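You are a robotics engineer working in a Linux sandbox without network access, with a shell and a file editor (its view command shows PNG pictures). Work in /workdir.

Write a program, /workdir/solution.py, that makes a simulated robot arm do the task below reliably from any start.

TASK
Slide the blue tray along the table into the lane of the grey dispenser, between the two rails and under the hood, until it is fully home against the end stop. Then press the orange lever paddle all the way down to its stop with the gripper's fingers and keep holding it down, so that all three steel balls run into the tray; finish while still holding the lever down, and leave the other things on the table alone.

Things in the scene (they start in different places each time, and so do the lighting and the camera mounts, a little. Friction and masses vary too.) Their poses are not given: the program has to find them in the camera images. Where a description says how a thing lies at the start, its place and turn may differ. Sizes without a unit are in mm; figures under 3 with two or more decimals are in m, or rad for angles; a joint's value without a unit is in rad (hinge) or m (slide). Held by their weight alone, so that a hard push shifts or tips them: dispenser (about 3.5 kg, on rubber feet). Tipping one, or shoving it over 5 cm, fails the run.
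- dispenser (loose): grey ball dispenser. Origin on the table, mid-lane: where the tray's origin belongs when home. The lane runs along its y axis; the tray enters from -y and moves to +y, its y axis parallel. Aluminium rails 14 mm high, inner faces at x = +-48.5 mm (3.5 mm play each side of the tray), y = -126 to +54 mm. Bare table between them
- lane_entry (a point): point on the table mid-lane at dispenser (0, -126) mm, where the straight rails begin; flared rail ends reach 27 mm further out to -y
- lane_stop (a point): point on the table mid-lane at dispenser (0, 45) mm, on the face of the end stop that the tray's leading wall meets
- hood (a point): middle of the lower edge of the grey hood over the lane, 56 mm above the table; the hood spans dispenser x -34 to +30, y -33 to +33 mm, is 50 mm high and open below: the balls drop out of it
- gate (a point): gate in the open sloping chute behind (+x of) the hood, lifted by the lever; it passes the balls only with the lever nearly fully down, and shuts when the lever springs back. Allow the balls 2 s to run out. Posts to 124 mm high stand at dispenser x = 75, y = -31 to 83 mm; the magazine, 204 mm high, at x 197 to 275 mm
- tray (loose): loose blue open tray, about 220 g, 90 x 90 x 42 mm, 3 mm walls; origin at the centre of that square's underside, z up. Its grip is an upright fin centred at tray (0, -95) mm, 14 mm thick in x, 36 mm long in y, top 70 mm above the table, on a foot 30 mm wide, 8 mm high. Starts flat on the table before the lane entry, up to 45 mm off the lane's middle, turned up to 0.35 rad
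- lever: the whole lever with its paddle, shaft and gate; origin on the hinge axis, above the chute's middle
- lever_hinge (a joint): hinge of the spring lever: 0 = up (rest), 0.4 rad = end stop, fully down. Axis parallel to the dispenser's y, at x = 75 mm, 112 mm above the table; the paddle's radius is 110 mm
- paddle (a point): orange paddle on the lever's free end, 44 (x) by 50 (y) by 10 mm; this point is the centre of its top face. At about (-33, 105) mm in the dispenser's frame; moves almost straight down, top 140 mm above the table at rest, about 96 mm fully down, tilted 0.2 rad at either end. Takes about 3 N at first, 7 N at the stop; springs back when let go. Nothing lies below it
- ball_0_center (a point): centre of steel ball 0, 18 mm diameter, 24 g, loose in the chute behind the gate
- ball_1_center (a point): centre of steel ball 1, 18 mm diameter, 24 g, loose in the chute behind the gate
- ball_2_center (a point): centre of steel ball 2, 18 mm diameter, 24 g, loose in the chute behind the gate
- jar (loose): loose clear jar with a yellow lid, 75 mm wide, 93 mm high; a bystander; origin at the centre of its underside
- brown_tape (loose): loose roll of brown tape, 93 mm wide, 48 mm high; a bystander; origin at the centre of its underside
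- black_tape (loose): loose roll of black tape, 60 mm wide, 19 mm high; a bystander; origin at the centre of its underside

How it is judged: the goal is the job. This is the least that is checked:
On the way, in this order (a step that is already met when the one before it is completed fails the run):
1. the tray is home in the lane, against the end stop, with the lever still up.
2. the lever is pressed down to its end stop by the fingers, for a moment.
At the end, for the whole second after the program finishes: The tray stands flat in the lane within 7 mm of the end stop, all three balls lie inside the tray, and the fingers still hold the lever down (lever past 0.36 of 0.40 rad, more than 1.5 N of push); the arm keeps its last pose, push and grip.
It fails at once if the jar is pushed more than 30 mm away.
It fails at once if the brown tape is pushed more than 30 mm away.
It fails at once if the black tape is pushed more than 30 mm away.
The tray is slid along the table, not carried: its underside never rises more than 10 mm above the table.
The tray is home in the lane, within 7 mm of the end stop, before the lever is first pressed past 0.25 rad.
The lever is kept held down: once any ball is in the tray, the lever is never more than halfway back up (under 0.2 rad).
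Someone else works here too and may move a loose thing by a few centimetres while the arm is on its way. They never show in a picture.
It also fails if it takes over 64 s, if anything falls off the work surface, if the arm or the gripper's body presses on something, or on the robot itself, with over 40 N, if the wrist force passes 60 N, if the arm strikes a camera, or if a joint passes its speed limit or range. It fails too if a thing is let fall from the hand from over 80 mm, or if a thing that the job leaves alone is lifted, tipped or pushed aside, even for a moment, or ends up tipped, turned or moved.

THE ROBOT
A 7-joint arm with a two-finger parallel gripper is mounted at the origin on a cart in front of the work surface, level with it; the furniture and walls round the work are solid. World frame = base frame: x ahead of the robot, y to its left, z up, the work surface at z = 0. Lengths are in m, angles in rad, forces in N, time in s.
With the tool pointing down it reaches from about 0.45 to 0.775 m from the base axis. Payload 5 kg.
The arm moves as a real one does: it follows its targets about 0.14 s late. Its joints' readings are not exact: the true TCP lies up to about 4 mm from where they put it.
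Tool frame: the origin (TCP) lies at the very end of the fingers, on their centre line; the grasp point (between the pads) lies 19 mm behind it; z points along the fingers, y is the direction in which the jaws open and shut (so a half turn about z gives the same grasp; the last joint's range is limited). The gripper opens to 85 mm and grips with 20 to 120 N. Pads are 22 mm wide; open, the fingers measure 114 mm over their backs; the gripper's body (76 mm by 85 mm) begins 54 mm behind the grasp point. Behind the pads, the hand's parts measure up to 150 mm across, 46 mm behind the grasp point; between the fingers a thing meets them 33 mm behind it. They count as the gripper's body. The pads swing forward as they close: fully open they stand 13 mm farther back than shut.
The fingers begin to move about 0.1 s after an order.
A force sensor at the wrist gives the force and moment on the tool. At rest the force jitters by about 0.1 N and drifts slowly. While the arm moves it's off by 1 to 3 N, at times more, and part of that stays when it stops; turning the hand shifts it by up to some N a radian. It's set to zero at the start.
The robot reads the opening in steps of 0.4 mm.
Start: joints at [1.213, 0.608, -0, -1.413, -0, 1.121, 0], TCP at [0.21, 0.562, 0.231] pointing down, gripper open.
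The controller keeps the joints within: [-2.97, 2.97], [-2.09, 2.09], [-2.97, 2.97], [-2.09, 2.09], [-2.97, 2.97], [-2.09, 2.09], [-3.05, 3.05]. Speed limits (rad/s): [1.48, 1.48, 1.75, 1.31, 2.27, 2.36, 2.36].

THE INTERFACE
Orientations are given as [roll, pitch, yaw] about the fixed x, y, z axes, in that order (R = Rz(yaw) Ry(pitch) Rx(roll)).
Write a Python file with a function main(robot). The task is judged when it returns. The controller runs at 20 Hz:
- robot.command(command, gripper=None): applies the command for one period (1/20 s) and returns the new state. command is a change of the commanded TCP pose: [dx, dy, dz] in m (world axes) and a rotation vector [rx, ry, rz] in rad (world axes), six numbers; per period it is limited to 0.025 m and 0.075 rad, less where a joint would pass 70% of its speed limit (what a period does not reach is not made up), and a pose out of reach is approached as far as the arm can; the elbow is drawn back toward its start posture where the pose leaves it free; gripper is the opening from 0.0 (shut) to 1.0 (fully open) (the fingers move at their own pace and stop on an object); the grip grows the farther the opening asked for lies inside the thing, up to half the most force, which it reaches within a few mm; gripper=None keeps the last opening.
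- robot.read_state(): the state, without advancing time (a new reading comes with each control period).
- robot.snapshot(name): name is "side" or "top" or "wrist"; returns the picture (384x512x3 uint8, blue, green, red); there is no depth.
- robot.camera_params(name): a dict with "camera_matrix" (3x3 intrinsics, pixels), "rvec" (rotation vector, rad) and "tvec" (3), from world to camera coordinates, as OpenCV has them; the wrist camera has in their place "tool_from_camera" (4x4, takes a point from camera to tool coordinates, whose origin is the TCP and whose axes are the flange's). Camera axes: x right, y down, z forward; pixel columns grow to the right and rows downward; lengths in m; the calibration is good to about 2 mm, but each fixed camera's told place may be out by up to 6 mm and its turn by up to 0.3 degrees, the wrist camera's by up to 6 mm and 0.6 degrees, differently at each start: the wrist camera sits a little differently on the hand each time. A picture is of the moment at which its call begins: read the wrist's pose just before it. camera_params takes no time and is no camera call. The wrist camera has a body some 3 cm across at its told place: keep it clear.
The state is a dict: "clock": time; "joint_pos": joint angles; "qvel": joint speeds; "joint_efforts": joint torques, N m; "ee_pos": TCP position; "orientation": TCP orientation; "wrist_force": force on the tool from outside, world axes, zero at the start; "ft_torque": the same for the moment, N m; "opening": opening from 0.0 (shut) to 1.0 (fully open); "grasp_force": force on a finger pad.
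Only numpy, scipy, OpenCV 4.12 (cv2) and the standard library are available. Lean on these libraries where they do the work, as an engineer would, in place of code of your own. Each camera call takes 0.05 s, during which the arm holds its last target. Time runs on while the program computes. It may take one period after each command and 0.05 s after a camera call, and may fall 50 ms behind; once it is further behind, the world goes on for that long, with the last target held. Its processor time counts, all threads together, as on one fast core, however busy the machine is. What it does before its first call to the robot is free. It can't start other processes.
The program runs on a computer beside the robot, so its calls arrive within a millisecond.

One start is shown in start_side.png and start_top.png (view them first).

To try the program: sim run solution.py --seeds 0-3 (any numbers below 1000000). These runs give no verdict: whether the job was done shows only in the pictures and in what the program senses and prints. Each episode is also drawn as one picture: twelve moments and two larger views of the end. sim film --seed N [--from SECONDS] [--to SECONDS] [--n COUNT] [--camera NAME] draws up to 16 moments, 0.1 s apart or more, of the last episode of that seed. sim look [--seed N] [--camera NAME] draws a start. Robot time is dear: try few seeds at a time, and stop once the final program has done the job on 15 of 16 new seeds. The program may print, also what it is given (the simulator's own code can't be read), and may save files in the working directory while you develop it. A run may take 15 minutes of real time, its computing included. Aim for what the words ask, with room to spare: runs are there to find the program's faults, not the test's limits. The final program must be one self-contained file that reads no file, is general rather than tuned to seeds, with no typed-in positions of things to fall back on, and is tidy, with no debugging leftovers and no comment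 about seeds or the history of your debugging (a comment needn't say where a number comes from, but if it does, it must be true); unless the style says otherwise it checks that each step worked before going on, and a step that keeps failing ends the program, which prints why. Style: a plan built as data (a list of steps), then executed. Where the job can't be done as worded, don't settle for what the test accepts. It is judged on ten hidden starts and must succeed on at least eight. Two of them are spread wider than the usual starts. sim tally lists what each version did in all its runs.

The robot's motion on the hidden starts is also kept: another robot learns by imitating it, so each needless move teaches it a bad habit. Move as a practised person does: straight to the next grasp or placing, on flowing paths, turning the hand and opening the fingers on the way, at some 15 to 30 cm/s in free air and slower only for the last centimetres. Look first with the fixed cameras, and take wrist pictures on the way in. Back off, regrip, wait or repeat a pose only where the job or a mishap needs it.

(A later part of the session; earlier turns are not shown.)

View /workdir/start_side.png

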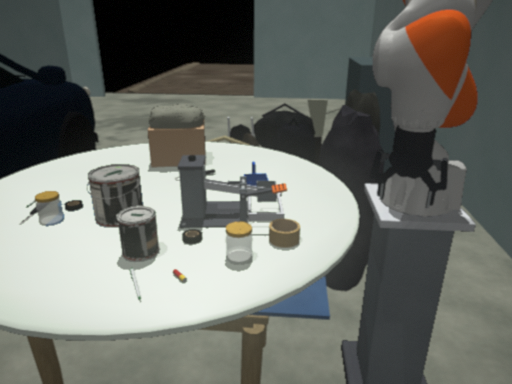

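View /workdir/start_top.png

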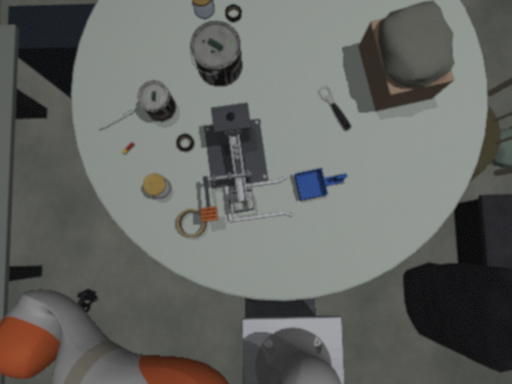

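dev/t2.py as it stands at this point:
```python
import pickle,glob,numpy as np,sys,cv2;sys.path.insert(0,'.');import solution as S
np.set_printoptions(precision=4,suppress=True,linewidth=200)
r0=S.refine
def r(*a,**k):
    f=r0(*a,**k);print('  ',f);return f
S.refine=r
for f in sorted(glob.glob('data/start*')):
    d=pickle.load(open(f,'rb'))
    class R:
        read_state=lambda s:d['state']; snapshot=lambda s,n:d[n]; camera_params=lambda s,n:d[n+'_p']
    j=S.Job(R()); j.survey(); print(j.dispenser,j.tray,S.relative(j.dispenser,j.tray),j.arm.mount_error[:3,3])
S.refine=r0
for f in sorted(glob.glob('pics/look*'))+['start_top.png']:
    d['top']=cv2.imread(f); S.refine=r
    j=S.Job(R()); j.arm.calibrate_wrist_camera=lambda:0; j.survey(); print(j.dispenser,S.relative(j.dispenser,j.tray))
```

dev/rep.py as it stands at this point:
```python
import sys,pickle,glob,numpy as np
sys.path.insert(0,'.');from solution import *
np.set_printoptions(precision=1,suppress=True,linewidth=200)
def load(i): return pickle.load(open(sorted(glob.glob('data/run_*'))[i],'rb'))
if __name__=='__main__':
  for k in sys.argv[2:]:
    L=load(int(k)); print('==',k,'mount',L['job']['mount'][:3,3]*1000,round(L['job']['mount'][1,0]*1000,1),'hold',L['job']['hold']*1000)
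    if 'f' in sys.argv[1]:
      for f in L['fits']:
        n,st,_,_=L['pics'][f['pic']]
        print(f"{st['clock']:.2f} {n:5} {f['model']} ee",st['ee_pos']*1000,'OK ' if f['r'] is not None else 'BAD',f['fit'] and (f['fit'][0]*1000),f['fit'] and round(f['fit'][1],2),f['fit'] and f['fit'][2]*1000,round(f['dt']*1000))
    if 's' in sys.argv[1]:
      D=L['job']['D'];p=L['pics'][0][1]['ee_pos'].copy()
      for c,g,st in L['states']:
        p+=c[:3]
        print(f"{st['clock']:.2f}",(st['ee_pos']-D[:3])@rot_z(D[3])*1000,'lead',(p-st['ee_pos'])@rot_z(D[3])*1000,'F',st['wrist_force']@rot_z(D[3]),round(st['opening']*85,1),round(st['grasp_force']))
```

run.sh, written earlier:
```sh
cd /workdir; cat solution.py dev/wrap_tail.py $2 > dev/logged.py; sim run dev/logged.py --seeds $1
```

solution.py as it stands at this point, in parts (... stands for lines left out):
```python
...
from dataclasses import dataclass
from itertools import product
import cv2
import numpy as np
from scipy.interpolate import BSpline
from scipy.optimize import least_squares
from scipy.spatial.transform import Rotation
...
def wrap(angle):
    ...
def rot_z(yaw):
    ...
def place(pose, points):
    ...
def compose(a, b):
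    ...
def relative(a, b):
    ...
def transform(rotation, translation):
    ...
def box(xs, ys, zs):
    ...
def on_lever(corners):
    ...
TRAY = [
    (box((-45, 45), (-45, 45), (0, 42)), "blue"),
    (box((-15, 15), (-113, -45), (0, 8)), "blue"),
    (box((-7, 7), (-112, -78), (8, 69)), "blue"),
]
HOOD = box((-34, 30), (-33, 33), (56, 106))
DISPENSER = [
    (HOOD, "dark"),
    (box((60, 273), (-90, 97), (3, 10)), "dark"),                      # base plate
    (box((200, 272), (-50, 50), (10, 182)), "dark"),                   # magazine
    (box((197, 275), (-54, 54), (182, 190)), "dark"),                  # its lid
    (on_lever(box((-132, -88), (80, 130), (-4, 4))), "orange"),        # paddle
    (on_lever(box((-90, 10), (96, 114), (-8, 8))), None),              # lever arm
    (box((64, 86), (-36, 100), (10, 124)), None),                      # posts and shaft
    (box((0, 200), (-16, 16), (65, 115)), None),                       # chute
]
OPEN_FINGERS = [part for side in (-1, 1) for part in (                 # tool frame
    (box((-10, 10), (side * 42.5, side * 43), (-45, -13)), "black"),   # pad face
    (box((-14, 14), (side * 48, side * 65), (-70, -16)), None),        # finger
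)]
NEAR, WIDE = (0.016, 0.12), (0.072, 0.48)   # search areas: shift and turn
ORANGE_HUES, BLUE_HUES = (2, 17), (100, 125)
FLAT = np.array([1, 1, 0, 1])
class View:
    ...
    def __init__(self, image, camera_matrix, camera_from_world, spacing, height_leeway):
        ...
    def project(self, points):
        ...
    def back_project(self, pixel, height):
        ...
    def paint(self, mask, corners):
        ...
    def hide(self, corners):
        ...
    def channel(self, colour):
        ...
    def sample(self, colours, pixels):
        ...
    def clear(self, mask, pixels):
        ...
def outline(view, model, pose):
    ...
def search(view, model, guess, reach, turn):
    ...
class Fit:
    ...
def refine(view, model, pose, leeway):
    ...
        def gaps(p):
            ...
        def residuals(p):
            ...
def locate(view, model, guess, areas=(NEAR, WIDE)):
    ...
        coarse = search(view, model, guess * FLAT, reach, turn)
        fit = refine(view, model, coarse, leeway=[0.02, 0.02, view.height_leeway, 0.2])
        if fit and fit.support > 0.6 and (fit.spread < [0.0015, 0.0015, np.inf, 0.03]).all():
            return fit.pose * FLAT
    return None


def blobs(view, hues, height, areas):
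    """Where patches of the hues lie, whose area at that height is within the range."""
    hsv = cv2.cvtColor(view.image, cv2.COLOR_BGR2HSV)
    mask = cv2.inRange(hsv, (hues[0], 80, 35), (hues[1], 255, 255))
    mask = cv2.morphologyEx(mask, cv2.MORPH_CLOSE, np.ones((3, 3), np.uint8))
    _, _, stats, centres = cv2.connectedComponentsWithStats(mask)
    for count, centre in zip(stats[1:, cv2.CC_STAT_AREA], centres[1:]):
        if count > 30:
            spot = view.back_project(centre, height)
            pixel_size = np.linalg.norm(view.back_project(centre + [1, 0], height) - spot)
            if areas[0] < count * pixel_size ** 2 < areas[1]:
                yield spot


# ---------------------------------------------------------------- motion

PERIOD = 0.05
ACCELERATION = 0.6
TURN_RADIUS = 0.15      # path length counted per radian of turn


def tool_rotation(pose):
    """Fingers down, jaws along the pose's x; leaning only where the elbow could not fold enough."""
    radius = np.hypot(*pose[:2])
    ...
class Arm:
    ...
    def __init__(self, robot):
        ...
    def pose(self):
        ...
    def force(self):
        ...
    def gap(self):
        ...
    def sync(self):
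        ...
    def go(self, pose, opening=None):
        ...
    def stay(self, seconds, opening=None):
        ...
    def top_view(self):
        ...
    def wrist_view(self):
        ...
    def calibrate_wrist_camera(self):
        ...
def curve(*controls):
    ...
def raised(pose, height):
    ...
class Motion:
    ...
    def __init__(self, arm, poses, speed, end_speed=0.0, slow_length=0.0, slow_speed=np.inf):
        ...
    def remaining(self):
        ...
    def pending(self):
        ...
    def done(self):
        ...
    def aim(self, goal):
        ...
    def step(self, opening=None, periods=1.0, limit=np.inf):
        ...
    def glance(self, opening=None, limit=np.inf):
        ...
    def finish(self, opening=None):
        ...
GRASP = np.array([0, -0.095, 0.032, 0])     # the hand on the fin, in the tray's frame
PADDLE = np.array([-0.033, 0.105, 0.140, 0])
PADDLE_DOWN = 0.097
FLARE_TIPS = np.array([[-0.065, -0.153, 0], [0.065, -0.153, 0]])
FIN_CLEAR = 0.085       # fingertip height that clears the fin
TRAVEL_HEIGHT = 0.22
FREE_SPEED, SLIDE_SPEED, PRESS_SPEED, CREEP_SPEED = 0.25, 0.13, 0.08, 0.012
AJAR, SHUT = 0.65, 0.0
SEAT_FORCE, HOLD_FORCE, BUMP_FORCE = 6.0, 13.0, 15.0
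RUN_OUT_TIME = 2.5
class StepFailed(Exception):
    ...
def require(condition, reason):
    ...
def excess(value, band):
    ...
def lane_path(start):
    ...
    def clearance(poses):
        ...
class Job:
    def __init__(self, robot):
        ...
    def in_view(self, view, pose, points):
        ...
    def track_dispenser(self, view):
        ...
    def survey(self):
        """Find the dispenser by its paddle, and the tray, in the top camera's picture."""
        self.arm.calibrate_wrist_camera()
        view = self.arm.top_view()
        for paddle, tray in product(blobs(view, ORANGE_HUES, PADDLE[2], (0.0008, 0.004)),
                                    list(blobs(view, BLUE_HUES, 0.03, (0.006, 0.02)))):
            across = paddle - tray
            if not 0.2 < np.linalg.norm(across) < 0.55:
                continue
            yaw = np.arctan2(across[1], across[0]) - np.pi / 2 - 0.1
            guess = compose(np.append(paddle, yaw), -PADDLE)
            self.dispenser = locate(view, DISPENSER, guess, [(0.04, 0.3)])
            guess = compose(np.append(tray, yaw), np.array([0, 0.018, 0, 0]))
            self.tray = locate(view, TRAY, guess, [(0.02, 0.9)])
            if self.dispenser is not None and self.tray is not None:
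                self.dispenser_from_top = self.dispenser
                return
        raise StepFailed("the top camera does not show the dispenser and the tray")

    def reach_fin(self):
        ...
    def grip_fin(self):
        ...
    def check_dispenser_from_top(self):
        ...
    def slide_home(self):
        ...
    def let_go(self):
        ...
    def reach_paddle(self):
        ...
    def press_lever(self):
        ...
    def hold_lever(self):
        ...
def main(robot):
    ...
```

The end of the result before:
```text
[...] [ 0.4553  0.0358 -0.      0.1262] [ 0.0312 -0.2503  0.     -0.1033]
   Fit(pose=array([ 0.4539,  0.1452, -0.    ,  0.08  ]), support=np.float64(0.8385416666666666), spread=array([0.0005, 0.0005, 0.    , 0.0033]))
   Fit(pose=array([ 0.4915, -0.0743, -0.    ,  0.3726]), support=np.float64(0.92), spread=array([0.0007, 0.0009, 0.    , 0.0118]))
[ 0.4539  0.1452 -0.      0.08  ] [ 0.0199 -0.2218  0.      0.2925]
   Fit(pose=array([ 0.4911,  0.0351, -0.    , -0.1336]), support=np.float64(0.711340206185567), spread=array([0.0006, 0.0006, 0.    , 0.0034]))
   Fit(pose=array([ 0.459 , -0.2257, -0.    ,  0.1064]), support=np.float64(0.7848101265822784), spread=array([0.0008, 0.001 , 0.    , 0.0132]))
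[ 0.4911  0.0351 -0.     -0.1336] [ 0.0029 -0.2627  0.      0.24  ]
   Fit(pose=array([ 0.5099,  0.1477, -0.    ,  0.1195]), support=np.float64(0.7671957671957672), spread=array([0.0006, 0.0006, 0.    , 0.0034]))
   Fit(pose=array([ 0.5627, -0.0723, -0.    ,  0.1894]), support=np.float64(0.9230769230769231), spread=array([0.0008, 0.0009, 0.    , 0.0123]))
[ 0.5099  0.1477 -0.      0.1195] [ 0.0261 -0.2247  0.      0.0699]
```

```bash
cd /workdir; python3 - <<'E'
s=open('solution.py').read()
a=s.index('def blobs'); b=s.index('# ---------------------------------------------------------------- motion')
s=s[:a]+'''def blobs(view, hues, height, areas):
    """Where patches of the hues lie whose area at that height is in range, most vivid first."""
    hsv = cv2.cvtColor(view.image, cv2.COLOR_BGR2HSV)
    mask = cv2.inRange(hsv, (hues[0], 80, 35), (hues[1], 255, 255))
    mask = cv2.morphologyEx(mask, cv2.MORPH_CLOSE, np.ones((3, 3), np.uint8))
    count, labels, stats, centres = cv2.connectedComponentsWithStats(mask)
    sizes = stats[:, cv2.CC_STAT_AREA]
    vividness = np.bincount(labels.ravel(), hsv[..., 1].ravel(), count) / sizes
    spots = []
    for i in np.argsort(-vividness):
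        if i > 0 and sizes[i] > 30:
            spot = view.back_project(centres[i], height)
            pixel_size = np.linalg.norm(view.back_project(centres[i] + [1, 0], height) - spot)
            if areas[0] < sizes[i] * pixel_size ** 2 < areas[1]:
                spots.append(spot)
    return spots


'''+s[b:]
s=s.replace('list(blobs(view, BLUE_HUES, 0.03, (0.006, 0.02)))','blobs(view, BLUE_HUES, 0.03, (0.006, 0.02))')
open('solution.py','w').write(s)
E
python3 dev/t2.py | grep -c Fit; bash dev/run.sh 0; python3 dev/rep.py fs -1
```

```text
26
seed 0: ran (15.35 s)
  peaks (forces smoothed over 0.04 s; joint_speed as a share of its limit): {'wrist_N': 23.12, 'joint_speed': 0.33}
  printed:
    /workdir/data/run_1799214675404192421.pkl [('survey', 0.0), ('reach_fin', 0.0), ('grip_fin', 4.9), ('slide_home', 5.35), ('let_go', 8.05), ('reach_paddle', 8.25), ('press_lever', 9.9), ('hold_lever', 11.4)]
seed 0 drawn, picture: /workdir/pics/film_5_0.png
1 run
== -1 mount [ 3.9 -1.3  2.8] 1.9 hold [  0.2 -95.2  32.    1.9]
0.05 top   D ee [210.1 562.  231.3] OK  [ 544.7  144.1   -0.  -200.2] 0.91 [0.5 0.6 0.  3.1] 20
0.05 top   T ee [210.1 562.  231.3] OK  [528.6 -82.2  -0.  -33.2] 0.99 [ 0.9  0.9  0.  12.4] 16
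2.20 wrist D ee [503.8 233.8 217.4] OK  [ 541.   145.6   -2.7 -172.8] 0.73 [0.2 0.2 0.4 1.3] 36
2.45 wrist D ee [526.  175.6 214.9] OK  [ 540.8  145.8   -2.7 -179.7] 0.93 [0.1 0.1 0.3 1.1] 24
2.70 wrist D ee [538.5 114.6 212.3] BAD [ 544.3  145.5   -3.4 -186.7] 0.54 [0.1 0.2 0.4 1.4] 88
2.70 wrist T ee [538.5 114.6 212.3] OK  [526.7 -78.9  -1.2 -22.9] 1.0 [0.2 0.6 0.8 7.5] 12
2.95 wrist T ee [539.7  53.  209.5] OK  [526.5 -79.4  -2.3 -26.3] 1.0 [0.1 0.4 0.6 3.1] 16
3.20 wrist T ee [535.6  -7.1 202.4] OK  [526.3 -79.4  -2.5 -24. ] 1.0 [0.2 0.3 0.6 2.3] 13
3.45 wrist T ee [531.4 -66.7 185.9] OK  [526.3 -79.5  -3.  -24.6] 1.0 [0.1 0.2 0.5 1.9] 18
3.70 wrist T ee [ 528.  -120.2  155.1] OK  [526.3 -79.1  -3.2 -24.7] 0.99 [0.1 0.1 0.3 1.5] 18
3.95 wrist T ee [ 525.4 -155.3  112.8] OK  [526.4 -78.8  -3.4 -24.9] 0.99 [0.1 0.1 0.3 1.1] 16
4.20 wrist T ee [ 524.5 -167.3   83.3] OK  [526.6 -78.8  -3.5 -24.7] 0.99 [0.1 0.1 0.2 1.1] 11
4.95 top   D ee [ 524.2 -173.8   32.2] OK  [ 544.8  144.1   -0.  -200. ] 0.91 [0.5 0.6 0.  3.1] 15
5.35 wrist T ee [ 524.4 -173.9   32.1] OK  [526.6 -78.6  -3.6 -26.6] 0.98 [0.1 0.1 0.1 1.3] 12
9.00 wrist D ee [525.1  74.  136.9] OK  [ 540.2  150.8    4.2 -193.4] 0.94 [0.1 0.1 0.4 1.2] 16
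9.25 wrist D ee [526.1 118.6 178.3] BAD [ 536.   151.9    1.4 -194.3] 0.45 [0.2 0.4 1.  1.9] 80
0.15 [-402.9  340.1  231.3] lead [ 1.3 -0.7 -0. ] F [-0.2  0.2  0. ] 84.9 0
0.20 [-402.6  339.9  231.3] lead [ 3.6 -1.8 -0.1] F [-1.2  0.5 -0. ] 84.9 0
0.25 [-401.6  339.3  231.2] lead [ 6.6 -3.3 -0.1] F [-0.9  0.5 -0.1] 84.9 0
0.30 [-399.4  338.3  231.2] lead [ 9.8 -4.9 -0.3] F [-1.5  0.5  0.3] 84.9 0
0.35 [-396.1  336.6  231.1] lead [13.1 -6.7 -0.3] F [-1.5  1.8  0.6] 84.9 0
0.40 [-391.5  334.3  230.9] lead [16.5 -8.5 -0.4] F [-2.   0.5  0.6] 84.9 0
0.45 [-385.6  331.3  230.8] lead [ 19.9 -10.4  -0.6] F [-1.   0.9  0.6] 84.9 0
0.50 [-378.5  327.6  230.6] lead [ 23.3 -12.4  -0.7] F [-1.4  0.7  0.4] 84.9 0
0.55 [-370.1  323.3  230.3] lead [ 25.8 -14.   -0.8] F [-1.3  1.1 -1.3] 84.9 0
0.60 [-360.6  318.3  230.1] lead [ 27.2 -15.   -0.8] F [-1.6  0.1  0. ] 84.9 0
0.65 [-350.4  312.8  229.8] lead [ 27.9 -15.7  -0.9] F [-1.1  1.5  0.1] 84.9 0
0.70 [-339.8  307.   229.4] lead [ 28.1 -16.1  -0.9] F [-1.2 -0.   0. ] 84.9 0
0.75 [-329.1  301.1  229.1] lead [ 28.1 -16.5  -0.9] F [-1.7 -1.1  0.8] 84.9 0
0.80 [-318.4  295.   228.8] lead [ 28.1 -16.8  -0.9] F [-0.8  0.3 -0.8] 84.9 0
0.85 [-307.6  288.8  228.4] lead [ 28.  -17.1  -0.9] F [ 0.3 -0.9  0.1] 84.9 0
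0.90 [-296.9  282.5  228.1] lead [ 27.8 -17.4  -0.9] F [-0.7 -0.6 -0.4] 84.9 0
0.95 [-286.3  276.   227.7] lead [ 27.7 -17.6  -1. ] F [-0.6 -0.8 -0.8] 84.9 0
1.00 [-275.6  269.5  227.3] lead [ 27.5 -17.9  -1. ] F [-0.   0.4 -0.8] 84.9 0
1.05 [-265.1  262.9  227. ] lead [ 27.4 -18.2  -1. ] F [-0.2  0.4  0.2] 84.9 0
1.10 [-254.7  256.1  226.6] lead [ 27.2 -18.4  -1. ] F [-0.   0.2 -0.4] 84.9 0
1.15 [-244.2  249.3  226.2] lead [ 27.  -18.8  -1. ] F [ 0.4  0.4 -0.1] 84.9 0
1.20 [-233.9  242.4  225.9] lead [ 26.8 -19.1  -1. ] F [ 0.6  1.3 -0.6] 84.9 0
1.25 [-223.6  235.3  225.5] lead [ 26.6 -19.3  -1. ] F [-0.5  0.2  0. ] 84.9 0
1.30 [-213.5  228.1  225.1] lead [ 26.4 -19.7  -1. ] F [-1.4 -0.2 -0.4] 84.9 0
1.35 [-203.3  220.8  224.7] lead [ 26.1 -20.   -1. ] F [-0.9  1.1 -1.6] 84.9 0
1.40 [-193.3  213.4  224.4] lead [ 25.8 -20.4  -1.1] F [-0.4  1.6 -0.6] 84.9 0
1.45 [-183.4  205.8  223.9] lead [ 25.6 -20.7  -1. ] F [-0.  -1.  -0.2] 84.9 0
1.50 [-173.6  198.2  223.6] lead [ 25.3 -21.1  -1.1] F [ 0.   1.4 -0.2] 84.9 0
1.55 [-163.9  190.3  223.1] lead [ 25.  -21.4  -1.1] F [-0.5  1.   0.2] 84.9 0
1.60 [-154.3  182.4  222.7] lead [ 24.7 -21.8  -1.1] F [-0.2  1.3  0.3] 84.9 0
1.65 [-144.9  174.3  222.3] lead [ 24.3 -22.2  -1.1] F [0.  1.1 0.9] 84.9 0
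1.70 [-135.5  166.   221.9] lead [ 23.9 -22.6  -1.1] F [-0.2  0.3 -0.2] 84.9 0
1.75 [-126.3  157.6  221.5] lead [ 23.5 -23.   -1.1] F [-0.4  1.1 -0.5] 84.9 0
1.80 [-117.3  149.   221. ] lead [ 23.1 -23.5  -1.2] F [-1.   0.6 -0.4] 84.9 0
1.85 [-108.4  140.3  220.6] lead [ 22.6 -23.9  -1.2] F [ 0.7  0.1 -0.6] 84.9 0
1.90 [-99.7 131.4 220.1] lead [ 22.1 -24.4  -1.2] F [ 0.5  0.1 -0. ] 84.9 0
1.95 [-91.1 122.3 219.7] lead [ 25.5 -29.6  -1.4] F [ 0.4  1.5 -0.6] 84.9 0
2.05 [-74.2 103.1 218.8] lead [ 20.  -25.3  -1.2] F [1.3 0.4 0.2] 84.9 0
2.10 [-67.1  94.5 218.4] lead [ 20.3 -26.8  -1.3] F [-1.1  1.3  0.8] 84.9 0
2.15 [-59.3  84.7 217.9] lead [ 19.5 -27.3  -1.3] F [-0.9  1.  -0.5] 84.9 0
2.20 [-51.7  74.4 217.4] lead [ 21.8 -32.8  -1.5] F [-1.9  0.7  0.1] 84.9 0
2.30 [-37.1  53.2 216.4] lead [ 16.5 -27.8  -1.3] F [-0.1  1.   0.7] 84.9 0
2.35 [-31.2  43.7 216. ] lead [ 16.4 -29.4  -1.3] F [-0.5  1.5 -0.5] 84.9 0
2.40 [-24.9  32.9 215.5] lead [ 15.4 -29.8  -1.4] F [ 0.1  0.2 -0.9] 84.9 0
2.45 [-18.7  21.6 214.9] lead [ 16.6 -35.7  -1.6] F [-0.8  2.2 -0.4] 84.9 0
2.55 [ -7.6  -1.7 213.9] lead [ 11.8 -30.1  -1.3] F [ 0.  -0.1 -0.1] 84.9 0
2.60 [ -3.3 -11.9 213.4] lead [ 11.2 -31.8  -1.4] F [-0.6  0.5 -0.3] 84.9 0
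2.65 [  1.2 -23.7 212.8] lead [ 10.  -32.   -1.4] F [ 0.4  0.3 -0. ] 84.9 0
2.70 [  5.3 -35.9 212.3] lead [  9.8 -38.2  -1.6] F [-0.4  2.3 -1. ] 84.9 0
2.80 [ 12.1 -60.7 211.3] lead [  5.9 -31.8  -1.4] F [ 1.   0.  -1.2] 84.9 0
2.85 [ 14.4 -71.7 210.8] lead [  4.7 -32.3  -1.6] F [0.5 0.4 0.7] 84.9 0
2.90 [ 16.5 -83.8 210.2] lead [  3.9 -31.9  -2. ] F [ 0.7 -0.6  0.5] 84.9 0
2.95 [ 18.3 -96.1 209.5] lead [  4.4 -37.6  -3.2] F [0.3 1.5 0.9] 79.6 0
3.05 [  21.5 -120.7  207.5] lead [  3.5 -31.1  -3.9] F [-0.2 -1.1  1.1] 65.9 0
3.10 [  22.8 -131.4  206.2] lead [  3.5 -32.5  -4.8] F [0.3 2.7 0.9] 58.8 0
3.15 [  24.3 -143.5  204.5] lead [  3.4 -32.5  -5.7] F [ 0.1  0.6 -0.1] 55.3 0
3.20 [  25.8 -155.9  202.4] lead [  4.2 -38.1  -8.3] F [-0.8  0.6  0.5] 55.3 0
3.30 [  28.8 -180.7  197.1] lead [  3.4 -30.8  -8.9] F [-0.1 -0.7  0. ] 55.3 0
3.35 [  30.2 -191.4  194.2] lead [  3.5 -31.7 -10.6] F [-0.5 -0.2  0.9] 55.3 0
3.40 [  31.7 -203.2  190.4] lead [  3.5 -31.2 -12. ] F [-0.8 -0.7  1.1] 55.3 0
3.45 [  33.2 -215.2  185.9] lead [  4.1 -35.4 -16.5] F [-0.9  0.8  2.1] 55.3 0
3.55 [  36.1 -238.3  175.4] lead [  3.2 -27.5 -16.6] F [ 0.2 -1.2 -0.4] 55.3 0
3.60 [  37.4 -248.   169.9] lead [  3.1 -27.3 -19.2] F [-1.1  0.7 -0.1] 55.3 0
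3.65 [  38.8 -258.2  162.9] lead [  2.8 -25.9 -21.1] F [-0.9 -0.5  0. ] 55.3 0
3.70 [  40.1 -268.3  155.1] lead [  3.  -27.4 -27.9] F [-0.3 -0.4  2.1] 55.3 0
3.80 [  42.2 -286.4  137.2] lead [  2.  -17.2 -22.9] F [ 0.1 -1.5  0.6] 55.3 0
3.85 [  43.1 -292.8  129.2] lead [  1.5 -14.4 -22.4] F [ 0.8 -0.5  0.7] 55.3 0
3.90 [  43.8 -298.6  120.8] lead [  1.1 -11.2 -20.2] F [ 0.2 -1.4 -1.6] 55.3 0
3.95 [  44.3 -303.3  112.8] lead [  1.   -9.4 -19.9] F [-0.3 -0.2 -0.7] 55.3 0
4.05 [  44.9 -309.7   99.6] lead [  0.7  -5.4 -14.5] F [-0.2 -0.4 -0.3] 55.3 0
4.10 [  45.3 -311.8   94.3] lead [  0.6  -4.6 -14.6] F [ 0.2 -0.5  0.3] 55.3 0
4.15 [  45.5 -313.6   88.8] lead [  0.5  -4.  -14.5] F [ 0.1 -0.7 -0.3] 55.3 0
4.20 [  45.8 -315.2   83.3] lead [  0.4  -3.8 -17. ] F [ 0.4 -0.5  1.2] 55.3 0
4.30 [  46.  -317.8   72.2] lead [  0.4  -2.4 -14.1] F [-0.1 -0.3  0.2] 55.3 0
4.35 [  46.2 -318.7   67.3] lead [  0.3  -2.  -14.7] F [ 0.  -0.6 -0.2] 55.3 0
4.40 [  46.4 -319.6   61.8] lead [  0.2  -1.6 -14.7] F [-1.   0.1  0.1] 55.3 0
4.45 [  46.5 -320.2   56.2] lead [  0.2  -1.2 -14.6] F [ 0.1  0.4 -0.7] 55.3 0
4.50 [  46.6 -320.7   50.7] lead [  0.1  -0.8 -13.5] F [-0.1 -0.1 -0.7] 55.3 0
4.55 [  46.6 -321.2   45.5] lead [  0.1  -0.4 -10.5] F [ 0.3  0.8 -1.4] 55.3 0
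4.60 [  46.6 -321.4   41.2] lead [ 0.1 -0.2 -7.6] F [-0.   0.3 -1. ] 55.3 0
4.65 [  46.6 -321.5   37.9] lead [ 0.1 -0.1 -5. ] F [ 0.1 -0.  -1.1] 55.3 0
4.70 [  46.6 -321.5   35.7] lead [ 0.1 -0.1 -3.3] F [-0.4 -0.3 -0.4] 55.3 0
4.75 [  46.6 -321.6   34.3] lead [ 0.1 -0.  -2.3] F [-0.3 -0.5 -0.1] 55.3 0
4.80 [  46.7 -321.6   33.3] lead [ 0.  -0.  -1.3] F [-0.4 -0.1 -0.7] 55.3 0
4.85 [  46.7 -321.6   32.7] lead [ 0.  -0.  -0.7] F [-0.1 -0.3 -0.4] 55.3 0
4.90 [  46.7 -321.6   32.3] lead [ 0.   0.  -0.3] F [-0.2  0.  -0.2] 55.3 0
4.95 [  46.7 -321.6   32.2] lead [ 0.   0.  -0.2] F [-0.2  0.2 -0.2] 55.3 0
5.05 [  46.7 -321.6   32. ] lead [-0.  0. -0.] F [-0.4 -0.  -0.2] 49.3 0
5.10 [  46.7 -321.6   32. ] lead [-0.  0. -0.] F [-0.4 -0.  -0.3] 41.9 0
5.15 [  46.7 -321.6   32. ] lead [-0.  0.  0.] F [-0.4  0.  -0.2] 34.5 0
5.20 [  46.7 -321.6   32. ] lead [-0.  0. -0.] F [-0.4 -0.  -0.3] 27.1 0
5.25 [  46.7 -321.6   32. ] lead [-0.  0.  0.] F [-0.4 -0.2 -0.2] 19.7 0
5.30 [  46.8 -321.7   32. ] lead [-0.1  0.1 -0. ] F [-1.2  1.4  7.5] 13.4 58
5.35 [  46.9 -321.7   32.1] lead [-0.2  0.1 -0.1] F [0.2 0.2 2.7] 13.4 59
5.45 [  46.8 -321.7   32.1] lead [-1.3  0.6 -0.1] F [ 0.9 -0.4  2.5] 13.4 59
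5.50 [  46.5 -321.6   32.1] lead [-3.5  1.5 -0.1] F [ 1.4 -1.3  2.1] 13.4 59
5.55 [  45.5 -321.1   32.1] lead [-6.1  2.7 -0.1] F [ 1.7 -0.9  2.2] 13.4 59
5.60 [  43.6 -320.3   32.1] lead [-9.   4.3 -0.1] F [ 1.6 -1.3  2.4] 13.4 59
5.65 [  40.6 -318.9   32.1] lead [-11.1   5.8  -0.1] F [ 1.4 -1.6  2.8] 13.4 59
5.70 [  36.8 -316.9   32.1] lead [-12.2   6.9  -0.1] F [ 1.7 -1.8  3.1] 13.4 59
5.75 [  32.4 -314.5   32.1] lead [-12.6   8.   -0.1] F [ 1.6 -2.   3.3] 13.4 59
5.80 [  27.8 -311.6   32.1] lead [-12.4   9.1  -0.1] F [ 1.6 -1.7  3.1] 13.4 59
5.85 [  23.2 -308.3   32.1] lead [-11.8  10.5  -0.1] F [ 1.1 -2.1  2.8] 13.4 59
5.90 [  18.7 -304.5   32.1] lead [-10.4  12.1  -0.1] F [ 0.7 -3.3  4. ] 13.4 59
5.95 [  14.7 -300.2   32.1] lead [-8.  14.  -0.1] F [ 1.1 -2.1  4. ] 13.4 59
6.00 [  11.6 -295.1   32.1] lead [-4.9 15.5 -0.1] F [ 0.3 -1.6  4. ] 13.4 59
6.05 [   9.4 -289.5   32.1] lead [-2.9 16.4 -0.1] F [-0.6 -2.2  3.6] 13.4 59
6.10 [   8.1 -283.5   32.1] lead [-1.8 16.8 -0.1] F [-0.3 -1.4  3.6] 13.4 59
6.15 [   7.4 -277.3   32.1] lead [-1.2 17.1 -0.1] F [-0.7 -1.7  3.8] 13.4 59
6.20 [   7.  -270.9   32.1] lead [-0.9 17.2 -0.1] F [-0.3 -2.1  3.7] 13.4 59
6.25 [   6.8 -264.5   32.1] lead [-0.8 17.3 -0.1] F [-0.9 -2.7  4.8] 13.4 59
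6.30 [   6.6 -258.    32.1] lead [-0.7 17.3 -0.1] F [-0.9 -3.3  4.6] 13.4 59
6.35 [   6.4 -251.5   32.1] lead [-0.6 17.3 -0.1] F [-0.5 -2.6  4.9] 13.4 59
6.40 [   6.3 -245.    32.1] lead [-0.6 17.3 -0.1] F [-0.4 -2.1  3.4] 13.4 59
6.45 [   6.2 -238.5   32.1] lead [-0.6 17.3 -0.1] F [-0.3 -1.6  3.3] 13.4 59
6.50 [   6.  -232.    32.1] lead [-0.5 17.3 -0. ] F [-1.2 -2.3  2.6] 13.4 59
6.55 [   5.9 -225.5   32.1] lead [-0.5 17.4 -0. ] F [-1.1 -2.7  2.5] 13.4 59
6.60 [   5.8 -219.    32.1] lead [-0.5 17.3 -0. ] F [-0.4 -2.3  2.2] 13.4 59
6.65 [   5.7 -212.5   32.2] lead [-0.5 17.3 -0.1] F [ 0.6 -1.7  2. ] 13.4 59
6.70 [   5.6 -206.    32.2] lead [-0.5 17.3 -0.1] F [ 1.2 -1.3  2.8] 13.4 59
6.75 [   5.4 -199.5   32.1] lead [-0.5 17.3 -0. ] F [-0.1 -1.7  2.1] 13.4 59
6.80 [   5.3 -193.    32.1] lead [-0.5 17.3 -0. ] F [-0.4 -1.8  1.5] 13.4 59
6.85 [   5.2 -186.5   32.1] lead [-0.5 17.3 -0. ] F [ 0.8 -1.3  2.6] 13.4 59
6.90 [   5.1 -180.    32.1] lead [-0.5 17.3 -0. ] F [-0.6 -1.6  3.2] 13.4 59
6.95 [   5.  -173.5   32.1] lead [-0.5 17.3 -0. ] F [-0.5 -1.5  2.2] 13.4 59
7.00 [   4.8 -167.    32.1] lead [-0.5 17.3 -0. ] F [-0.2 -1.3  1.9] 13.4 59
7.05 [   4.8 -160.5   32.1] lead [-0.5 17.3 -0. ] F [-0.1 -1.9  2.3] 13.4 59
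7.10 [   4.6 -154.    32.1] lead [-0.4 17.3 -0. ] F [-0.  -0.9  2.3] 13.4 59
7.15 [   4.5 -147.5   32.1] lead [-0.4 17.3  0. ] F [ 0.2 -0.7  2.6] 13.4 59
7.20 [   4.4 -141.    32.1] lead [-0.5 17.3 -0. ] F [-0.5 -1.3  1.7] 13.4 59
7.25 [   4.3 -134.5   32.1] lead [-0.5 17.3 -0. ] F [-0.6 -1.1  0.8] 13.4 59
7.30 [   4.2 -128.    32.1] lead [-0.4 16.2 -0. ] F [-0.2 -1.2  1.2] 13.4 59
7.35 [   4.1 -121.8   32.1] lead [-0.4 13.7 -0. ] F [ 0.5 -0.4  2.1] 13.4 59
7.40 [   4.  -116.3   32.1] lead [-0.3 10.5 -0. ] F [-0.4  0.1  2.2] 13.4 59
7.45 [   3.8 -112.    32.1] lead [-0.2  6.9 -0. ] F [-0.5  0.6  1.4] 13.4 59
7.50 [   3.8 -108.9   32.2] lead [-0.2  4.6 -0. ] F [-0.2 -0.1  1.7] 13.4 59
7.55 [   3.7 -107.    32.1] lead [-0.1  3.2 -0. ] F [ 0.1 -0.3  1.5] 13.4 59
7.60 [   3.7 -105.6   32.1] lead [-0.1  2.4 -0. ] F [-0.1 -0.8  1.3] 13.4 59
7.65 [   3.7 -104.6   32.1] lead [-0.1  2.1 -0. ] F [-0.3 -1.2  1.3] 13.4 59
7.70 [   3.6 -103.8   32.1] lead [-0.1  1.9 -0. ] F [-0.2 -1.   1.3] 13.4 59
7.75 [   3.6 -103.1   32.1] lead [-0.1  1.8 -0. ] F [-0.4 -1.   1.3] 13.4 59
7.80 [   3.6 -102.5   32.1] lead [-0.1  1.7 -0. ] F [-0.  -0.8  1.4] 13.4 59
7.85 [   3.6 -101.8   32.1] lead [-0.1  1.7 -0. ] F [ 0.1 -1.1  1.5] 13.4 59
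7.90 [   3.6 -101.3   32.1] lead [-0.1  1.7  0. ] F [-0.2 -0.9  1.6] 13.4 59
7.95 [   3.6 -100.6   32.2] lead [-0.1  1.7 -0. ] F [-0.2 -1.1  1.4] 13.4 59
8.00 [   3.5 -100.1   32.1] lead [-0.   1.8 -0. ] F [-1.5 -9.3  5. ] 13.4 59
8.05 [   3.5 -100.    32.1] lead [ 0.  -0.1 -0. ] F [ -2.6 -13.4   7.2] 13.4 60
8.10 [   3.5 -100.2   32.1] lead [ 0.1  0.1 -0. ] F [-2.1 -9.   6. ] 13.4 60
8.15 [   3.5 -100.3   32.1] lead [ 0.1  0.1 -0. ] F [-1.7 -5.6  4.3] 13.4 59
8.20 [   3.5 -100.1   32.1] lead [-0. -0. -0.] F [-0.2  0.1  0. ] 19.0 0
8.25 [   3.5 -100.1   32.1] lead [-0.  -0.1  0. ] F [-0.2 -0.1  0.3] 26.4 0
8.30 [   3.5 -100.1   32.1] lead [ 0.  -0.   1.5] F [-0.  -0.1 -0.3] 33.8 0
8.35 [   3.5 -100.1   32.5] lead [0.1 0.  4.1] F [-0.4 -0.5 -0.3] 38.1 0
8.40 [   3.4 -100.2   33.7] lead [0.1 0.1 7.4] F [-0.3 -0.2 -0.7] 38.4 0
8.45 [   3.4 -100.1   36.1] lead [ 0.1  0.3 11. ] F [-0.7 -0.2 -1. ] 38.4 0
8.50 [   3.4 -100.1   39.9] lead [-0.   0.6 14.7] F [-0.2  0.2 -1.4] 38.4 0
8.55 [  3.4 -99.9  45. ] lead [-0.1  1.  18.6] F [ 0.  -0.4 -1.7] 38.4 0
8.60 [  3.4 -99.6  51.6] lead [-0.3  1.8 22.5] F [ 0.3 -0.8 -1.9] 38.4 0
8.65 [  3.3 -99.   59.6] lead [-0.5  2.9 26.3] F [ 0.1 -2.2 -2.5] 38.4 0
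8.70 [  3.1 -98.1  69. ] lead [-0.8  4.3 29.1] F [-0.1 -1.4 -0.8] 38.4 0
8.75 [  3.  -96.6  79.7] lead [-1.2  6.  30.5] F [ 1.   0.  -0.4] 38.4 0
8.80 [  2.7 -94.5  91. ] lead [-1.7  7.8 31.1] F [ 0.6 -0.1 -1. ] 38.4 0
8.85 [  2.3 -91.7 102.7] lead [-2.1  9.9 30.9] F [-1.2 -0.4 -1.2] 38.4 0
8.90 [  1.7 -88.2 114.4] lead [-2.6 12.4 30.1] F [ 0.3 -1.7 -0.3] 38.4 0
8.95 [  1.  -83.7 125.8] lead [-3.2 15.  28.8] F [-1.6 -2.3 -0.4] 38.4 0
9.00 [ -0.  -78.2 136.9] lead [-4.6 22.5 31.1] F [ 0.1 -3.   0.4] 32.4 0
9.10 [ -2.5 -63.8 157.2] lead [-4.9 23.3 21.2] F [-0.5 -1.3  0.8] 17.6 0
9.15 [ -4.  -56.2 164.9] lead [-5.4 28.6 18.5] F [ 0.7 -2.1  0.6] 10.2 0
9.20 [ -5.7 -46.  172.2] lead [-5.8 31.3 14.9] F [ 0.4 -2.1  0.4] 2.5 0
9.25 [ -7.6 -34.4 178.3] lead [-7.3 38.7 11.8] F [ 0.3 -2.   1.2] 0.0 0
9.35 [-12.   -9.2 186.3] lead [-6.3 32.5  5.1] F [0.2 0.2 0.7] 0.0 0
9.40 [-13.9   1.9 188.5] lead [-6.6 34.   3.3] F [-1.1 -1.9  1.8] 0.0 0
9.45 [-16.1  14.6 189.9] lead [-6.6 33.9  1.4] F [ 0.1 -0.1  1.5] 0.0 0
9.50 [-18.4  27.5 190.6] lead [-7.7 39.5 -1.6] F [-0.8 -1.2  1.1] 0.0 0
9.60 [-23.2  53.3 189.8] lead [-6.1 31.  -6.3] F [ 1.1 -0.1  2.5] 0.0 0
9.65 [-25.1  64.1 188.1] lead [-5.7 28.7 -9.9] F [ 1.2 -1.2  1.6] 0.0 0
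9.70 [-27.1  75.3 184.9] lead [ -4.9  23.8 -13.1] F [-0.1  1.7  0.8] 0.0 0
9.75 [-28.9  84.9 180.4] lead [ -3.7  17.9 -15.7] F [-0.5  1.2  0.9] 0.0 0
9.80 [-30.4  92.4 174.8] lead [ -2.5  12.  -16.4] F [-0.5  2.1  0.8] 0.0 0
9.85 [-31.5  97.7 168.7] lead [ -1.5   7.2 -15.3] F [-0.6  1.6  0.4] 0.0 0
9.90 [-32.3 101.1 162.7] lead [ -0.8   3.9 -10.7] F [-1.2  1.6 -1.5] 0.0 0
9.95 [-32.7 102.9 158.1] lead [ -0.3   2.1 -10.1] F [-0.7  1.  -1.1] 0.0 0
10.00 [-32.9 103.9 154.1] lead [ -0.1   1.1 -10.1] F [-0.5  1.1 -0.5] 0.0 0
10.05 [-32.9 104.4 150.3] lead [ -0.1   0.5 -10.3] F [-0.5  1.  -0.1] 0.0 0
10.10 [-32.9 104.7 146.5] lead [ -0.1   0.3 -10.5] F [0.3 0.3 0.2] 0.0 0
10.15 [-32.9 104.8 142.5] lead [ -0.1   0.1 -10.5] F [-0.2  0.9 -0.4] 0.0 0
10.20 [-33.  104.9 138.6] lead [ -0.    0.1 -10.6] F [-2.8  0.4  2.7] 0.0 1
10.25 [-33.  104.9 134.6] lead [  0.    0.1 -10.6] F [-3.7  0.   3.6] 0.0 2
10.30 [-33.1 105.  130.6] lead [  0.1   0.  -10.6] F [-3.2 -0.6  4.3] 0.0 2
10.35 [-33.1 105.  126.6] lead [  0.1  -0.  -10.6] F [-3.3 -0.9  3.6] 0.0 2
10.40 [-33.2 105.  122.6] lead [  0.2  -0.  -10.6] F [-4.   0.4  4.4] 0.0 2
10.45 [-33.2 105.  118.6] lead [  0.2  -0.1 -10.6] F [-5.4  0.4  4.5] 0.0 2
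10.50 [-33.2 105.  114.6] lead [ 0.2 -0.  -9.4] F [-4.5 -0.4  5.7] -0.0 3
10.55 [-33.3 105.  111. ] lead [ 0.3 -0.  -6.8] F [-4.3 -0.1  5.1] -0.0 3
10.60 [-33.3 105.  108.1] lead [ 0.3 -0.  -4.7] F [-3.4 -0.1  5. ] -0.0 3
10.65 [-33.2 105.  106.1] lead [ 0.2 -0.  -3.3] F [-3.  -0.3  5.5] -0.0 3
10.70 [-33.2 105.  104.8] lead [ 0.2 -0.  -2.5] F [-2.6 -0.2  5.9] -0.0 3
10.75 [-33.1 105.  103.8] lead [ 0.1 -0.  -2.1] F [-3.1 -0.6  6. ] -0.0 3
10.80 [-33.1 105.  103. ] lead [ 0.1 -0.  -1.9] F [-2.9 -0.8  5.9] -0.0 3
10.85 [-33.1 105.  102.3] lead [ 0.1 -0.  -1.8] F [-2.6 -0.6  5.8] -0.0 3
10.90 [-33.  105.  101.6] lead [ 0.  -0.1 -1.8] F [-1.9 -0.5  6.1] -0.0 3
10.95 [-33. 105. 101.] lead [-0.  -0.  -1.8] F [-1.6 -0.6  6. ] -0.0 3
11.00 [-33.  105.  100.4] lead [-0.  -0.  -1.8] F [-1.2 -0.5  5.9] -0.0 3
11.05 [-33.  105.   99.8] lead [-0.  -0.  -1.7] F [-0.8 -0.5  6.2] -0.0 3
11.10 [-32.9 105.   99.2] lead [-0.1 -0.  -1.8] F [-0.8 -1.1  6.2] -0.0 3
11.15 [-32.9 105.   98.6] lead [-0.1 -0.  -1.8] F [-0.7 -0.8  6.2] -0.0 3
11.20 [-32.8 105.   98. ] lead [-0.2 -0.  -1.8] F [-0.4 -0.6  6.3] -0.0 3
11.25 [-32.8 105.   97.4] lead [-0.2 -0.  -1.8] F [ 0.2 -0.8  6.7] -0.0 3
11.30 [-32.8 105.   96.8] lead [-0.2 -0.1 -1.8] F [ 0.5 -1.2  6.9] 0.0 3
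11.35 [-32.7 105.   96.2] lead [-0.3 -0.  -1.8] F [ 0.9 -1.   6.9] 0.0 3
11.40 [-32.6 105.   95.8] lead [-0.4 -0.1 -1.9] F [ 0.9 -1.5 12.1] 0.0 6
11.45 [-32.7 105.1  95.3] lead [-0.3 -0.2 -1.4] F [-1.7 -1.  17. ] -0.0 9
11.50 [-32.7 105.2  94.9] lead [-0.3 -0.2 -1. ] F [-2.8 -0.9 20.7] -0.0 11
11.55 [-32.6 105.3  94.8] lead [-0.4 -0.3 -0.8] F [-3.1 -0.8 22.9] -0.0 12
11.60 [-32.7 105.3  94.7] lead [-0.3 -0.3 -0.6] F [-3.5 -0.9 23.2] -0.0 12
11.65 [-32.7 105.3  94.8] lead [-0.3 -0.3 -0.4] F [-3.8 -0.3 22.7] -0.0 11
11.70 [-32.7 105.3  94.9] lead [-0.3 -0.4 -0.3] F [-3.7 -0.6 21.3] -0.0 11
11.75 [-32.7 105.3  94.9] lead [-0.3 -0.3 -0.3] F [-3.3 -0.7 20.2] -0.0 10
11.80 [-32.7 105.2  95.1] lead [-0.3 -0.3 -0.3] F [-3.1 -0.3 18.9] -0.0 10
11.85 [-32.7 105.2  95.2] lead [-0.3 -0.3 -0.3] F [-3.  -0.4 17.6] -0.0 9
11.90 [-32.8 105.2  95.2] lead [-0.2 -0.3 -0.3] F [-2.5 -0.3 16.2] -0.0 8
11.95 [-32.8 105.2  95.3] lead [-0.2 -0.3 -0.3] F [-2.2 -0.2 15.3] -0.0 8
12.00 [-32.8 105.2  95.4] lead [-0.2 -0.2 -0.4] F [-2.2 -0.1 14.7] -0.0 7
12.05 [-32.8 105.2  95.4] lead [-0.2 -0.2 -0.4] F [-2.3 -0.1 14.2] -0.0 7
12.10 [-32.8 105.2  95.4] lead [-0.2 -0.3 -0.4] F [-2.1 -0.1 13.9] -0.0 7
12.15 [-32.8 105.2  95.4] lead [-0.2 -0.2 -0.4] F [-2.   0.  13.8] -0.0 7
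12.20 [-32.8 105.2  95.4] lead [-0.2 -0.2 -0.4] F [-2.   0.1 13.8] -0.0 7
12.25 [-32.8 105.2  95.4] lead [-0.2 -0.2 -0.4] F [-2.   0.1 13.7] -0.0 7
12.30 [-32.8 105.2  95.4] lead [-0.2 -0.2 -0.4] F [-2.1  0.1 13.6] -0.0 7
12.35 [-32.8 105.2  95.5] lead [-0.2 -0.2 -0.4] F [-1.9  0.1 13.6] -0.0 7
12.40 [-32.8 105.2  95.5] lead [-0.2 -0.3 -0.5] F [-2.1  0.1 13.7] -0.0 7
12.45 [-32.8 105.2  95.4] lead [-0.2 -0.2 -0.4] F [-2.1  0.1 13.7] -0.0 7
12.50 [-32.8 105.2  95.4] lead [-0.2 -0.2 -0.4] F [-1.9  0.1 13.8] -0.0 7
12.55 [-32.8 105.2  95.4] lead [-0.2 -0.2 -0.4] F [-2.   0.1 13.7] -0.0 7
12.60 [-32.8 105.3  95.5] lead [-0.2 -0.3 -0.5] F [-1.8  0.1 13.7] -0.0 7
12.65 [-32.8 105.2  95.4] lead [-0.2 -0.2 -0.4] F [-2.   0.1 13.7] -0.0 7
12.70 [-32.8 105.2  95.5] lead [-0.2 -0.2 -0.5] F [-2.   0.2 13.6] -0.0 7
12.75 [-32.8 105.2  95.5] lead [-0.2 -0.2 -0.4] F [-2.1  0.  13.7] -0.0 7
12.80 [-32.8 105.2  95.4] lead [-0.2 -0.2 -0.4] F [-2.   0.2 13.7] -0.0 7
12.85 [-32.8 105.2  95.5] lead [-0.2 -0.2 -0.5] F [-2.1  0.1 13.7] -0.0 7
12.90 [-32.8 105.2  95.4] lead [-0.2 -0.3 -0.4] F [-2.   0.3 13.7] -0.0 7
12.95 [-32.8 105.2  95.5] lead [-0.2 -0.2 -0.5] F [-2.1  0.1 13.6] -0.0 7
13.00 [-32.8 105.2  95.4] lead [-0.2 -0.2 -0.4] F [-2.   0.1 13.6] -0.0 7
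13.05 [-32.8 105.2  95.5] lead [-0.2 -0.2 -0.4] F [-2.   0.1 13.7] -0.0 7
13.10 [-32.8 105.2  95.4] lead [-0.2 -0.2 -0.4] F [-2.   0.1 13.5] -0.0 7
13.15 [-32.8 105.2  95.5] lead [-0.2 -0.2 -0.4] F [-1.9  0.1 13.7] -0.0 7
13.20 [-32.8 105.2  95.5] lead [-0.2 -0.2 -0.4] F [-2.   0.2 13.7] -0.0 7
13.25 [-32.8 105.2  95.5] lead [-0.2 -0.3 -0.5] F [-2.   0.1 13.7] -0.0 7
13.30 [-32.8 105.2  95.4] lead [-0.2 -0.2 -0.4] F [-2.  -0.  13.5] -0.0 7
13.35 [-32.8 105.2  95.5] lead [-0.2 -0.2 -0.4] F [-2.   0.1 13.7] -0.0 7
13.40 [-32.8 105.2  95.5] lead [-0.2 -0.3 -0.5] F [-2.1  0.1 13.7] -0.0 7
13.45 [-32.8 105.2  95.4] lead [-0.2 -0.3 -0.4] F [-2.1  0.1 13.7] -0.0 7
13.50 [-32.8 105.2  95.4] lead [-0.2 -0.2 -0.4] F [-2.   0.1 13.6] -0.0 7
13.55 [-32.8 105.2  95.4] lead [-0.2 -0.3 -0.4] F [-2.   0.1 13.7] -0.0 7
13.60 [-32.8 105.2  95.4] lead [-0.2 -0.2 -0.4] F [-2.1  0.  13.7] -0.0 7
13.65 [-32.8 105.2  95.4] lead [-0.2 -0.3 -0.4] F [-2.1  0.3 13.6] -0.0 7
13.70 [-32.8 105.2  95.4] lead [-0.2 -0.2 -0.4] F [-2.   0.1 13.6] -0.0 7
13.75 [-32.8 105.2  95.5] lead [-0.2 -0.2 -0.5] F [-2.2  0.1 13.7] -0.0 7
13.80 [-32.8 105.2  95.5] lead [-0.2 -0.2 -0.4] F [-2.1  0.1 13.6] -0.0 7
13.85 [-32.8 105.2  95.5] lead [-0.2 -0.2 -0.5] F [-2.   0.1 13.7] -0.0 7
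13.90 [-32.8 105.2  95.4] lead [-0.2 -0.2 -0.4] F [-2.1  0.1 13.7] -0.0 7
```

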